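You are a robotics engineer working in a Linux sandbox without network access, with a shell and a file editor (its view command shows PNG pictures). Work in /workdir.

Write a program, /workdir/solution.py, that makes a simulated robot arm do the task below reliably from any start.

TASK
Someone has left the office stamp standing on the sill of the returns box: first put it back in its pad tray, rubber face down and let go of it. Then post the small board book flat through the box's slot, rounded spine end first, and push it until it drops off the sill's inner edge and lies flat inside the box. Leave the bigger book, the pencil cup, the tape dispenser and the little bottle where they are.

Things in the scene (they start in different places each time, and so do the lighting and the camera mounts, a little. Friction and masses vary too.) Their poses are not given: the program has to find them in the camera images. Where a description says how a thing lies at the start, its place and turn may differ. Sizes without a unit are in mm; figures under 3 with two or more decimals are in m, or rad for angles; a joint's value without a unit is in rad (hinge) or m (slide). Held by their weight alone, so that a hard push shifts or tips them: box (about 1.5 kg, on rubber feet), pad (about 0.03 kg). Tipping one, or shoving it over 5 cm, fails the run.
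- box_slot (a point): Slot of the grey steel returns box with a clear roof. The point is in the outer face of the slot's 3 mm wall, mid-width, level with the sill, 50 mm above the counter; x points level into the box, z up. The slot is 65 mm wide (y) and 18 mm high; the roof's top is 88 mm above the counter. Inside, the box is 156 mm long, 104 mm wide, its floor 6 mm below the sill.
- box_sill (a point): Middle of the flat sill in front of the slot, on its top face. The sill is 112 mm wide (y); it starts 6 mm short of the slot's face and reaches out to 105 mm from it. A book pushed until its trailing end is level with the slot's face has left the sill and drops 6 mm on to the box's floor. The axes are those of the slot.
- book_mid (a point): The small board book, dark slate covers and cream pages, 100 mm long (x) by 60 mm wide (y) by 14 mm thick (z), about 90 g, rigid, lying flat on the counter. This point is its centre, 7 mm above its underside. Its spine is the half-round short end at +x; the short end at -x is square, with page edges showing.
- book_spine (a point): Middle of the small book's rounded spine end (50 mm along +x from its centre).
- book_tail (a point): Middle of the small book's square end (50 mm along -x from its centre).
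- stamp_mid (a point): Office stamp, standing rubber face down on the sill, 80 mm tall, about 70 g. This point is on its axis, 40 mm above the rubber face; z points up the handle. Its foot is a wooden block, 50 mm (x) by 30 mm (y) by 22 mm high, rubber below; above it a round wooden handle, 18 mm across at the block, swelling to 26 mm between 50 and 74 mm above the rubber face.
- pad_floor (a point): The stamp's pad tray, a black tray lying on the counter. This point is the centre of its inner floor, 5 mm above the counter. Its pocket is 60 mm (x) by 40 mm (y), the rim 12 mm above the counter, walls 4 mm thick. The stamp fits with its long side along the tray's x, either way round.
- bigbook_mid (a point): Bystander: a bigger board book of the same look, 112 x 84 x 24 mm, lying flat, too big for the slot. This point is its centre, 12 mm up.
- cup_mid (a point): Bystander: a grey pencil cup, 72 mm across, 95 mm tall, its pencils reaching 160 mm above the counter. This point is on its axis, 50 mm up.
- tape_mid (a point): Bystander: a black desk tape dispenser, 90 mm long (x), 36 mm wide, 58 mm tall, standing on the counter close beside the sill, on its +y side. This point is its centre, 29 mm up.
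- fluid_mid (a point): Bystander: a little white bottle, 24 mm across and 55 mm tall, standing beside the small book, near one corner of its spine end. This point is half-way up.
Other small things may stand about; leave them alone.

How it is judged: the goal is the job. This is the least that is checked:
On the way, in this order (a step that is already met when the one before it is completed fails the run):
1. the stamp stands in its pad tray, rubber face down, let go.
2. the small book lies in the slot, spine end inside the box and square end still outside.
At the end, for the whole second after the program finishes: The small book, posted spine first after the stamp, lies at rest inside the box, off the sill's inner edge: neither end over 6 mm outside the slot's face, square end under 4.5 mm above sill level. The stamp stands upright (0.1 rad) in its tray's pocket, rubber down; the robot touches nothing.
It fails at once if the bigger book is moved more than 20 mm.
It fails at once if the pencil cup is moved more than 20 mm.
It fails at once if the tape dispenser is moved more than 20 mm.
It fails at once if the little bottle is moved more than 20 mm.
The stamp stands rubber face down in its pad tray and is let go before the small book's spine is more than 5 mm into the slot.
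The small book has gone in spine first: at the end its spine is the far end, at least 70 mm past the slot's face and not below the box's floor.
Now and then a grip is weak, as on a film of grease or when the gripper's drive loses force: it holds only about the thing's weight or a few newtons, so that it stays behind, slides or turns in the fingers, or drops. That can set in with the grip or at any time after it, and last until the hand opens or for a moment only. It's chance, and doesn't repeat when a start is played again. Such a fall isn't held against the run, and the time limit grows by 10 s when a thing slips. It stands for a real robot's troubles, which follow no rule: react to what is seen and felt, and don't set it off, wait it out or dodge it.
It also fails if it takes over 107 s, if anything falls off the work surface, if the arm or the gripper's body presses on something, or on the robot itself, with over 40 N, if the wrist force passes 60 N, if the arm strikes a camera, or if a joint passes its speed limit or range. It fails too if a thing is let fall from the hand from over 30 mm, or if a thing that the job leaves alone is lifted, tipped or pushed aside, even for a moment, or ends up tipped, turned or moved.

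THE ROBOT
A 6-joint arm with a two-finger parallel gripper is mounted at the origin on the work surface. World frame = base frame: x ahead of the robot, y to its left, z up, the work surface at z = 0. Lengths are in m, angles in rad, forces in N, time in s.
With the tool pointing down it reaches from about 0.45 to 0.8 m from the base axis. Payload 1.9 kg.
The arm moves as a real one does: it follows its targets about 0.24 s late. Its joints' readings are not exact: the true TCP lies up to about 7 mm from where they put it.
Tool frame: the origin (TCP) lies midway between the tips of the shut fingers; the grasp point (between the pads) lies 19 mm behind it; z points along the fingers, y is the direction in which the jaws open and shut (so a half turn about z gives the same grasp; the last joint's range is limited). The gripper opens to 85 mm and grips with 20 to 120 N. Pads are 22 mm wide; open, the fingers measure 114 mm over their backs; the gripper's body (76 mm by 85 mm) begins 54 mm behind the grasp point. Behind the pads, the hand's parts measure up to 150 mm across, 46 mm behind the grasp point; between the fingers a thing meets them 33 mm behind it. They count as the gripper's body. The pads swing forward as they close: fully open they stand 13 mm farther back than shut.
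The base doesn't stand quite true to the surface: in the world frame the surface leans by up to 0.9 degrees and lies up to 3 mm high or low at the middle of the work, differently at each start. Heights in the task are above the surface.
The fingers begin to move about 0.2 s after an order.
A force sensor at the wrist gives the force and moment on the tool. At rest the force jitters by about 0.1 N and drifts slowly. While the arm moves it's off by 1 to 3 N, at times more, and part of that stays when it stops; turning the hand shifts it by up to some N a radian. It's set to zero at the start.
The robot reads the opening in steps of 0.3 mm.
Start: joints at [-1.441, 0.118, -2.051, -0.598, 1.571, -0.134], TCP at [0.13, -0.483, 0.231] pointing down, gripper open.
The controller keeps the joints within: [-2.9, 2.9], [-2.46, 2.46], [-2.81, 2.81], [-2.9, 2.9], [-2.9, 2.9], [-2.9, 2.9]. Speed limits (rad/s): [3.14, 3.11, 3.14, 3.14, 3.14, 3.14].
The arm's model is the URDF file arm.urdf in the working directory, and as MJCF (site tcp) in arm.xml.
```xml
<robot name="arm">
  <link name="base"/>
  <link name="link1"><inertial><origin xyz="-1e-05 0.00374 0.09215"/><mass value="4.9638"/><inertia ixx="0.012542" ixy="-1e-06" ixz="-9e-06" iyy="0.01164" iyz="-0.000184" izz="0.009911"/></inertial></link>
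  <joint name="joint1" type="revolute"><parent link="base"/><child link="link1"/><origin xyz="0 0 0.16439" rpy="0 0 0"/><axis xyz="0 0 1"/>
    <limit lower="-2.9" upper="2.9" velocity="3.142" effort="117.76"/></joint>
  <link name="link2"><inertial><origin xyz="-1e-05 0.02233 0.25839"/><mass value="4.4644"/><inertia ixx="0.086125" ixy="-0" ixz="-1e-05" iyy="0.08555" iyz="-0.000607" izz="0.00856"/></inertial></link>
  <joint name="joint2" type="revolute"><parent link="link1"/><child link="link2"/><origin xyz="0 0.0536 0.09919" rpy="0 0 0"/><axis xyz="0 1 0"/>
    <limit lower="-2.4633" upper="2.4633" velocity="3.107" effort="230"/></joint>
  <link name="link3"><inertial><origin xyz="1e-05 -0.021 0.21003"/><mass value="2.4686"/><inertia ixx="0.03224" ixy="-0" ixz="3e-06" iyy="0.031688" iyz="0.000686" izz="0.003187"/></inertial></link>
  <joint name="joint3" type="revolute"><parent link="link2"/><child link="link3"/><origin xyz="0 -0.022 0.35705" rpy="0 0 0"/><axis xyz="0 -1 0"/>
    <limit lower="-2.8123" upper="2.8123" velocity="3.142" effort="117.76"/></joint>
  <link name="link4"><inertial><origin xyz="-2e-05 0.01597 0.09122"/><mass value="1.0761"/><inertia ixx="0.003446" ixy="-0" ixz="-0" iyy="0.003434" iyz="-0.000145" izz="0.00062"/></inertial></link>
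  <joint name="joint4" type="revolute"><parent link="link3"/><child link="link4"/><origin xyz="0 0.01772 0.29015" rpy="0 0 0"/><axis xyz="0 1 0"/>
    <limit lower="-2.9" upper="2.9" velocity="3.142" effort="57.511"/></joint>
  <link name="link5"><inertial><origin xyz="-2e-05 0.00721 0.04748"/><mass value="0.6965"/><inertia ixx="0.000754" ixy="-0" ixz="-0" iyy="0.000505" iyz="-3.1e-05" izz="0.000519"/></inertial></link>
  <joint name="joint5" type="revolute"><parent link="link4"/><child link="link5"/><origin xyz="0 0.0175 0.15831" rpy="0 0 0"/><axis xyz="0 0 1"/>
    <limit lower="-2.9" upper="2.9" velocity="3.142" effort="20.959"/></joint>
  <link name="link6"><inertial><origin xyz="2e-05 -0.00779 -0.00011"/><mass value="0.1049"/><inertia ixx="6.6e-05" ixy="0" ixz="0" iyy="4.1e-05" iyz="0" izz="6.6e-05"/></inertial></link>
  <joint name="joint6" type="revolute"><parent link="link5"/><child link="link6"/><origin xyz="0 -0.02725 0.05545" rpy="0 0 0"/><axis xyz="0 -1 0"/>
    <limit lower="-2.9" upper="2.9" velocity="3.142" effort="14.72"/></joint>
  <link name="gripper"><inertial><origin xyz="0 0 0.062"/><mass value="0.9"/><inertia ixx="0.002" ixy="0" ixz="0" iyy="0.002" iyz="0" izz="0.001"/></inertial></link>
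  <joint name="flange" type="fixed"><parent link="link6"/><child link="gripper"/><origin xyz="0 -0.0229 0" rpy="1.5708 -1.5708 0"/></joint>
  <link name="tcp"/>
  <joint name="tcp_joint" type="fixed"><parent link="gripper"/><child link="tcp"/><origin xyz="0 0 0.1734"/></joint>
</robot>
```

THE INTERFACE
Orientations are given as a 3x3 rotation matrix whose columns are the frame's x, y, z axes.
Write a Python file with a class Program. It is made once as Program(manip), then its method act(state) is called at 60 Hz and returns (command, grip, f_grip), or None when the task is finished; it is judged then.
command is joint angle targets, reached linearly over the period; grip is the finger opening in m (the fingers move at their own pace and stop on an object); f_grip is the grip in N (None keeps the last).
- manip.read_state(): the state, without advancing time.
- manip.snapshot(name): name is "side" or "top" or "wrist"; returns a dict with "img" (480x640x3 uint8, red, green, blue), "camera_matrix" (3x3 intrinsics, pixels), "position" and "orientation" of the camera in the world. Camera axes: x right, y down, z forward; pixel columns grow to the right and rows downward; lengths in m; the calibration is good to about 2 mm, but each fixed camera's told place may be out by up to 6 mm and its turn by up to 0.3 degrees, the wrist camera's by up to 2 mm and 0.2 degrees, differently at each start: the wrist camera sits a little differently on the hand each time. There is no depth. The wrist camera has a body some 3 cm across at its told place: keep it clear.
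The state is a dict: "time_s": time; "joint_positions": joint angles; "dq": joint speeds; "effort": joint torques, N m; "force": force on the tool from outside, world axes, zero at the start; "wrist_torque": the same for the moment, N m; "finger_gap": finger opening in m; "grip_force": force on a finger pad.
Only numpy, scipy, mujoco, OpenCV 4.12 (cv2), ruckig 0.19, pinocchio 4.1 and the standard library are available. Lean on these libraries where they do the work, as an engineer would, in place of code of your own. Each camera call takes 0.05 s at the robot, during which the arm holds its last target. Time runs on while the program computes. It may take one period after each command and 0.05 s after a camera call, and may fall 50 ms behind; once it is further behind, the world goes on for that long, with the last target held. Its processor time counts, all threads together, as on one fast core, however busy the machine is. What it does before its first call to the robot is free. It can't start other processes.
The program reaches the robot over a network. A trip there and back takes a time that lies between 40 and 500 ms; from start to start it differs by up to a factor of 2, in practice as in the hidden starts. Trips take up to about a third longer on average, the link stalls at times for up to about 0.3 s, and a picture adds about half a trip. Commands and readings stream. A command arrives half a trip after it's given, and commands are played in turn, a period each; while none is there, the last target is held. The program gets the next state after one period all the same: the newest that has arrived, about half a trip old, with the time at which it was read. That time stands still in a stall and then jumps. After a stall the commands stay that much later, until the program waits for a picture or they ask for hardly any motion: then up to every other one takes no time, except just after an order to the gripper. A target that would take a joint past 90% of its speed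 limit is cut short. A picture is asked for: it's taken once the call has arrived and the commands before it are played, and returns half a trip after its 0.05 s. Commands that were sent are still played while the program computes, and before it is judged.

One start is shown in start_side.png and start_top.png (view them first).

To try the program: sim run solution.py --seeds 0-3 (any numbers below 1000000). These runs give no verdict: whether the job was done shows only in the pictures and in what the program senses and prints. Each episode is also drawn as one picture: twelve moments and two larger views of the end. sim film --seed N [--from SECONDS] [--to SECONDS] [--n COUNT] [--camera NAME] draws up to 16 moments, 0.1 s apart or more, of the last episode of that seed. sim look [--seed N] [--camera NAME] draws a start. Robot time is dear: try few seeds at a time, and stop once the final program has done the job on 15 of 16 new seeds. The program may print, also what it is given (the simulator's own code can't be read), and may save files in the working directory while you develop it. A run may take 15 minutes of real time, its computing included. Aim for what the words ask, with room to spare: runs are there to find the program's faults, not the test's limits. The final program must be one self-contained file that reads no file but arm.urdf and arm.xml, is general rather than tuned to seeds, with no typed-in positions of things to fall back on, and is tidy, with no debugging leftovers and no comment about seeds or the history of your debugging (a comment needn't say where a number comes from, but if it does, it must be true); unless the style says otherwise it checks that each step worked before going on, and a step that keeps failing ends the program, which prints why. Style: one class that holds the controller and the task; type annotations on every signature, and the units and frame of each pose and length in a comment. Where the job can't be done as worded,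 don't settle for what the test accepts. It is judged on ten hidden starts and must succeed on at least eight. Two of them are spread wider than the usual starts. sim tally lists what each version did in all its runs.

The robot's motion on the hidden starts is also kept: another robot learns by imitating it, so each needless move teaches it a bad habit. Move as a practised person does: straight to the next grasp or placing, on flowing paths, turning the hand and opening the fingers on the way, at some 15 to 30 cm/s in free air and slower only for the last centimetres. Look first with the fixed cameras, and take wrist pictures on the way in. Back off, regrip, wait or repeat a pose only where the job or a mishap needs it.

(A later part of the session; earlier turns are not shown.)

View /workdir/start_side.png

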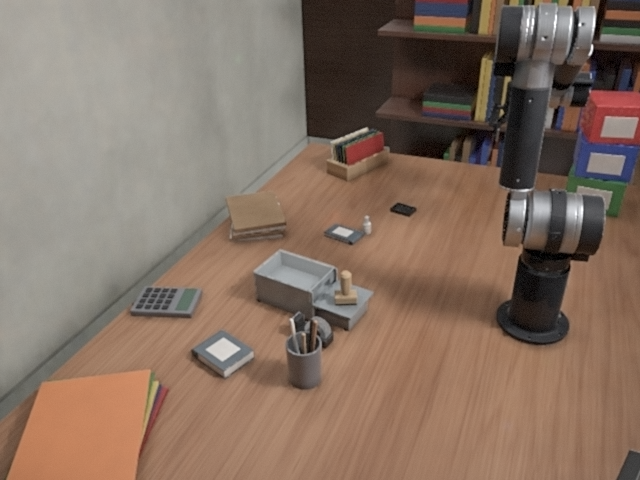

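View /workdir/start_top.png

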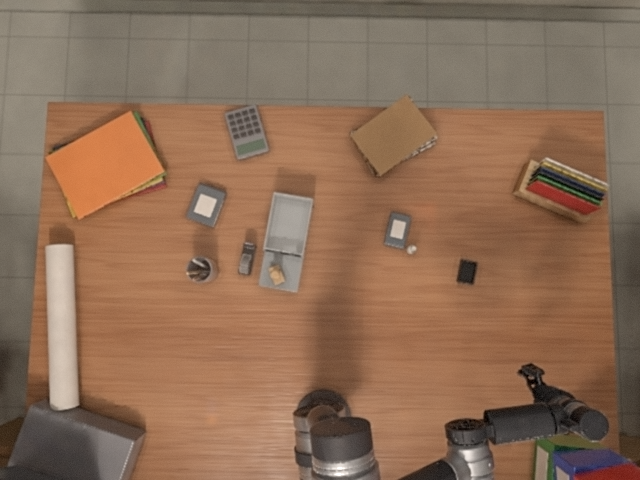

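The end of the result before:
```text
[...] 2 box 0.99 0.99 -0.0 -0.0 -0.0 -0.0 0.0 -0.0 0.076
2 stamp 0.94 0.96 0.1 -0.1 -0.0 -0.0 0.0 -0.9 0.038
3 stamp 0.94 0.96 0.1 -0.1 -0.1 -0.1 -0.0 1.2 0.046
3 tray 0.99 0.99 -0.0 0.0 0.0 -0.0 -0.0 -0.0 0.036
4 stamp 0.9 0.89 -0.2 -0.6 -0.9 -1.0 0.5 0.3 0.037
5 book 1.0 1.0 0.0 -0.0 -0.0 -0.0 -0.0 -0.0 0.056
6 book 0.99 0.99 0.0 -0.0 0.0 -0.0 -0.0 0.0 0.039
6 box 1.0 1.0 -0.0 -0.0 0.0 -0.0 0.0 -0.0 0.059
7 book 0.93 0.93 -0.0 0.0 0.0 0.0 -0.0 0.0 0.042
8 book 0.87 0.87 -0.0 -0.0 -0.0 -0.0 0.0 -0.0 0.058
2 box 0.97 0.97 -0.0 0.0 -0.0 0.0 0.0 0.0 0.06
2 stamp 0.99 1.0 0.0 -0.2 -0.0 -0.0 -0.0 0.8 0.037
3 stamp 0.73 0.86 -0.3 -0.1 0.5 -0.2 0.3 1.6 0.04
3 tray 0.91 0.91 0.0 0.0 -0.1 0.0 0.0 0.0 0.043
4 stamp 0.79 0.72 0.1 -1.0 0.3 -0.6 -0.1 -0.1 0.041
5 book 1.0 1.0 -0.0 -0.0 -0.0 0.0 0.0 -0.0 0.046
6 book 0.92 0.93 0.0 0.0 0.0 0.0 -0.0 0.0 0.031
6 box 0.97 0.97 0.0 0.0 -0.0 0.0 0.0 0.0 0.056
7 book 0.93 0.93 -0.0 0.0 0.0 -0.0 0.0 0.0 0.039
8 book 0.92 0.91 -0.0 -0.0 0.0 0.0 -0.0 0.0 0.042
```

```bash
cd /workdir; time sim run dev.py --seeds 2-7 | grep -v drawn
```

```text
seed 2: ran (10.92 s, 0.46 s of it while the program computed)
  peaks (forces smoothed over 0.04 s; joint_speed as a share of its limit): {'wrist_N': 3.58, 'joint_speed': 0.23}
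  printed:
    Traceback (most recent call last):
      File "/workdir/dev.py", line 26, in act
        try: r=super().act(st)
               ~~~~~~~~~~~^^^^
      File "solution.py", line 123, in act
        next(self.steps)
        ~~~~^^^^^^^^^^^^
      File "solution.py", line 137, in _task
        yield from self._persist("book", self._post_book)
      File "solution.py", line 145, in _persist
        yield from job()
      File "solution.py", line 166, in _post_book
        yield from self._pick_book()
      File "solution.py", line 288, in _pick_book
        yield from self._travel(hover, rise=0.035 * (self.target[2] < hover[2] + 0.02), opening=OPENING["book"])
      File "solution.py", line 462, in _travel
        start, end = self.target + rise * UP, self._coordinates(goal)
                                   ~~~~~^~~~
    ValueError: operands could not be broadcast together with shapes (4,) (6,) 
    Traceback (most recent call last):
      File "/workdir/dev.py", line 26, in act
        try: r=super().act(st)
               ~~~~~~~~~~~^^^^
      File "solution.py", line 123, in act
        next(self.steps)
        ~~~~^^^^^^^^^^^^
      File "solution.py", line 137, in _task
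        yield from self._persist("book", self._post_book)
      File "solution.py", line 145, in _persist
        yield from job()
      File "solution.py", line 166, in _post_book
        yield from self._pick_book()
      File "solution.py", line 288, in _pick_book
        yield from self._travel(hover, rise=0.035 * (self.target[2] < hover[2] + 0.02), opening=OPENING["book"])
      File "solution.py", line 462, in _travel
        start, end = self.target + rise * UP, self._coordinates(goal)
                                   ~~~~~^~~~
    ValueError: operands could not be broadcast together with shapes (4,) (6,) 
    
    rec 35398 support pads:1.00 box:1.00 stamp:0.95 stamp:1.00 tray:1.00 stamp:0.87
    stamp in tray -0.6 -0.2 0.1 0.3 0.0 0.1 | book in box -252.1 163.6 -43.9 0.6 -0.3 -173.8
seed 3: ran (11.18 s, 0.38 s of it while the program computed)
  peaks (forces smoothed over 0.04 s; joint_speed as a share of its limit): {'wrist_N': 3.32, 'joint_speed': 0.19}
  printed:
    Traceback (most recent call last):
      File "/workdir/dev.py", line 26, in act
        try: r=super().act(st)
               ~~~~~~~~~~~^^^^
      File "solution.py", line 123, in act
        next(self.steps)
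        ~~~~^^^^^^^^^^^^
      File "solution.py", line 137, in _task
        yield from self._persist("book", self._post_book)
      File "solution.py", line 145, in _persist
        yield from job()
      File "solution.py", line 166, in _post_book
        yield from self._pick_book()
      File "solution.py", line 288, in _pick_book
        yield from self._travel(hover, rise=0.035 * (self.target[2] < hover[2] + 0.02), opening=OPENING["book"])
      File "solution.py", line 462, in _travel
        start, end = self.target + rise * UP, self._coordinates(goal)
                                   ~~~~~^~~~
    ValueError: operands could not be broadcast together with shapes (4,) (6,) 
    Traceback (most recent call last):
      File "/workdir/dev.py", line 26, in act
        try: r=super().act(st)
               ~~~~~~~~~~~^^^^
      File "solution.py", line 123, in act
        next(self.steps)
        ~~~~^^^^^^^^^^^^
      File "solution.py", line 137, in _task
        yield from self._persist("book", self._post_book)
      File "solution.py", line 145, in _persist
        yield from job()
      File "solution.py", line 166, in _post_book
        yield from self._pick_book()
      File "solution.py", line 288, in _pick_book
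        yield from self._travel(hover, rise=0.035 * (self.target[2] < hover[2] + 0.02), opening=OPENING["book"])
      File "solution.py", line 462, in _travel
        start, end = self.target + rise * UP, self._coordinates(goal)
                                   ~~~~~^~~~
    ValueError: operands could not be broadcast together with shapes (4,) (6,) 
    
    rec 95238 support pads:1.00 box:0.76 stamp:0.94 stamp:0.91 tray:0.99 stamp:0.90
    stamp in tray 0.2 -0.1 0.2 0.9 0.2 -0.0 | book in box -9.4 308.9 -44.7 0.6 -0.1 136.5
seed 4: ran (11.92 s, 0.29 s of it while the program computed)
  peaks (forces smoothed over 0.04 s; joint_speed as a share of its limit): {'wrist_N': 4.11, 'joint_speed': 0.44}
  printed:
    Traceback (most recent call last):
      File "/workdir/dev.py", line 26, in act
        try: r=super().act(st)
               ~~~~~~~~~~~^^^^
      File "solution.py", line 123, in act
        next(self.steps)
        ~~~~^^^^^^^^^^^^
      File "solution.py", line 137, in _task
        yield from self._persist("book", self._post_book)
      File "solution.py", line 145, in _persist
        yield from job()
      File "solution.py", line 166, in _post_book
        yield from self._pick_book()
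      File "solution.py", line 288, in _pick_book
        yield from self._travel(hover, rise=0.035 * (self.target[2] < hover[2] + 0.02), opening=OPENING["book"])
      File "solution.py", line 462, in _travel
        start, end = self.target + rise * UP, self._coordinates(goal)
                                   ~~~~~^~~~
    ValueError: operands could not be broadcast together with shapes (4,) (6,) 
    Traceback (most recent call last):
      File "/workdir/dev.py", line 26, in act
        try: r=super().act(st)
               ~~~~~~~~~~~^^^^
      File "solution.py", line 123, in act
        next(self.steps)
        ~~~~^^^^^^^^^^^^
      File "solution.py", line 137, in _task
        yield from self._persist("book", self._post_book)
      File "solution.py", line 145, in _persist
        yield from job()
      File "solution.py", line 166, in _post_book
        yield from self._pick_book()
      File "solution.py", line 288, in _pick_book
        yield from self._travel(hover, rise=0.035 * (self.target[2] < hover[2] + 0.02), opening=OPENING["book"])
      File "solution.py", line 462, in _travel
        start, end = self.target + rise * UP, self._coordinates(goal)
                                   ~~~~~^~~~
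    ValueError: operands could not be broadcast together with shapes (4,) (6,) 
    
    rec 91228 support pads:0.99 box:0.94 stamp:1.00 stamp:0.98 tray:0.97 stamp:0.68
    stamp in tray -1.5 5.7 1.2 -0.5 0.0 0.3 | book in box -242.9 211.4 -41.8 -0.3 -0.3 -117.4
seed 5: ran (18.95 s, 1.3 s of it while the program computed)
  peaks (forces smoothed over 0.04 s; joint_speed as a share of its limit): {'wrist_N': 3.08, 'joint_speed': 0.34}
  printed:
    Traceback (most recent call last):
      File "/workdir/dev.py", line 26, in act
        try: r=super().act(st)
               ~~~~~~~~~~~^^^^
      File "solution.py", line 123, in act
        next(self.steps)
        ~~~~^^^^^^^^^^^^
      File "solution.py", line 137, in _task
        yield from self._persist("book", self._post_book)
      File "solution.py", line 145, in _persist
        yield from job()
      File "solution.py", line 166, in _post_book
        yield from self._pick_book()
      File "solution.py", line 288, in _pick_book
        yield from self._travel(hover, rise=0.035 * (self.target[2] < hover[2] + 0.02), opening=OPENING["book"])
      File "solution.py", line 462, in _travel
        start, end = self.target + rise * UP, self._coordinates(goal)
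                                   ~~~~~^~~~
    ValueError: operands could not be broadcast together with shapes (4,) (6,) 
    At 7.6 s: the stamp slipped from the fingers.
    Traceback (most recent call last):
      File "/workdir/dev.py", line 26, in act
        try: r=super().act(st)
               ~~~~~~~~~~~^^^^
      File "solution.py", line 123, in act
        next(self.steps)
        ~~~~^^^^^^^^^^^^
      File "solution.py", line 137, in _task
        yield from self._persist("book", self._post_book)
      File "solution.py", line 145, in _persist
        yield from job()
      File "solution.py", line 166, in _post_book
        yield from self._pick_book()
      File "solution.py", line 288, in _pick_book
        yield from self._travel(hover, rise=0.035 * (self.target[2] < hover[2] + 0.02), opening=OPENING["book"])
      File "solution.py", line 462, in _travel
        start, end = self.target + rise * UP, self._coordinates(goal)
                                   ~~~~~^~~~
    ValueError: operands could not be broadcast together with shapes (4,) (6,) 
    
    rec 61211 support pads:0.99 box:0.99 stamp:0.94 stamp:0.00 stamp:1.00 stamp:0.97 stamp:0.92 tray:0.97 stamp:0.91
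    stamp in tray 0.5 0.5 -0.1 0.7 0.8 -0.8 | book in box -24.2 -323.8 -37.8 0.6 -0.7 -155.4
seed 6: ran (12.17 s, 0.24 s of it while the program computed)
  peaks (forces smoothed over 0.04 s; joint_speed as a share of its limit): {'wrist_N': 5.28, 'joint_speed': 0.27}
  printed:
    Traceback (most recent call last):
      File "/workdir/dev.py", line 26, in act
        try: r=super().act(st)
               ~~~~~~~~~~~^^^^
      File "solution.py", line 123, in act
        next(self.steps)
        ~~~~^^^^^^^^^^^^
      File "solution.py", line 137, in _task
        yield from self._persist("book", self._post_book)
      File "solution.py", line 145, in _persist
        yield from job()
      File "solution.py", line 166, in _post_book
        yield from self._pick_book()
      File "solution.py", line 288, in _pick_book
        yield from self._travel(hover, rise=0.035 * (self.target[2] < hover[2] + 0.02), opening=OPENING["book"])
      File "solution.py", line 462, in _travel
        start, end = self.target + rise * UP, self._coordinates(goal)
                                   ~~~~~^~~~
    ValueError: operands could not be broadcast together with shapes (4,) (6,) 
    Traceback (most recent call last):
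      File "/workdir/dev.py", line 26, in act
        try: r=super().act(st)
               ~~~~~~~~~~~^^^^
      File "solution.py", line 123, in act
        next(self.steps)
        ~~~~^^^^^^^^^^^^
      File "solution.py", line 137, in _task
        yield from self._persist("book", self._post_book)
      File "solution.py", line 145, in _persist
        yield from job()
      File "solution.py", line 166, in _post_book
        yield from self._pick_book()
      File "solution.py", line 288, in _pick_book
        yield from self._travel(hover, rise=0.035 * (self.target[2] < hover[2] + 0.02), opening=OPENING["book"])
      File "solution.py", line 462, in _travel
        start, end = self.target + rise * UP, self._coordinates(goal)
                                   ~~~~~^~~~
    ValueError: operands could not be broadcast together with shapes (4,) (6,) 
    
    rec 76887 support pads:1.00 box:1.00 stamp:0.95 stamp:0.89 tray:0.94 stamp:0.68
    stamp in tray 0.3 -0.2 1.2 -0.3 -1.0 -0.7 | book in box -23.8 290.9 -44.0 -0.1 0.2 100.7
seed 7: ran (11.12 s, 0.28 s of it while the program computed)
  peaks (forces smoothed over 0.04 s; joint_speed as a share of its limit): {'wrist_N': 10.89, 'joint_speed': 0.49}
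  printed:
    Traceback (most recent call last):
      File "/workdir/dev.py", line 26, in act
        try: r=super().act(st)
               ~~~~~~~~~~~^^^^
      File "solution.py", line 123, in act
        next(self.steps)
        ~~~~^^^^^^^^^^^^
      File "solution.py", line 137, in _task
        yield from self._persist("book", self._post_book)
      File "solution.py", line 145, in _persist
        yield from job()
      File "solution.py", line 166, in _post_book
        yield from self._pick_book()
      File "solution.py", line 288, in _pick_book
        yield from self._travel(hover, rise=0.035 * (self.target[2] < hover[2] + 0.02), opening=OPENING["book"])
      File "solution.py", line 462, in _travel
        start, end = self.target + rise * UP, self._coordinates(goal)
                                   ~~~~~^~~~
    ValueError: operands could not be broadcast together with shapes (4,) (6,) 
    Traceback (most recent call last):
      File "/workdir/dev.py", line 26, in act
        try: r=super().act(st)
               ~~~~~~~~~~~^^^^
      File "solution.py", line 123, in act
        next(self.steps)
        ~~~~^^^^^^^^^^^^
      File "solution.py", line 137, in _task
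        yield from self._persist("book", self._post_book)
      File "solution.py", line 145, in _persist
        yield from job()
      File "solution.py", line 166, in _post_book
        yield from self._pick_book()
      File "solution.py", line 288, in _pick_book
        yield from self._travel(hover, rise=0.035 * (self.target[2] < hover[2] + 0.02), opening=OPENING["book"])
      File "solution.py", line 462, in _travel
        start, end = self.target + rise * UP, self._coordinates(goal)
                                   ~~~~~^~~~
    ValueError: operands could not be broadcast together with shapes (4,) (6,) 
    
    rec 29430 support pads:1.00 box:0.81 stamp:0.83 stamp:0.94 tray:0.94 stamp:0.84
    stamp in tray 0.2 1.4 0.9 1.3 0.1 0.1 | book in box 25.0 -374.3 -37.6 0.9 0.1 -165.5
6 run

real	0m58.100s
user	0m0.072s
sys	0m0.013s
```

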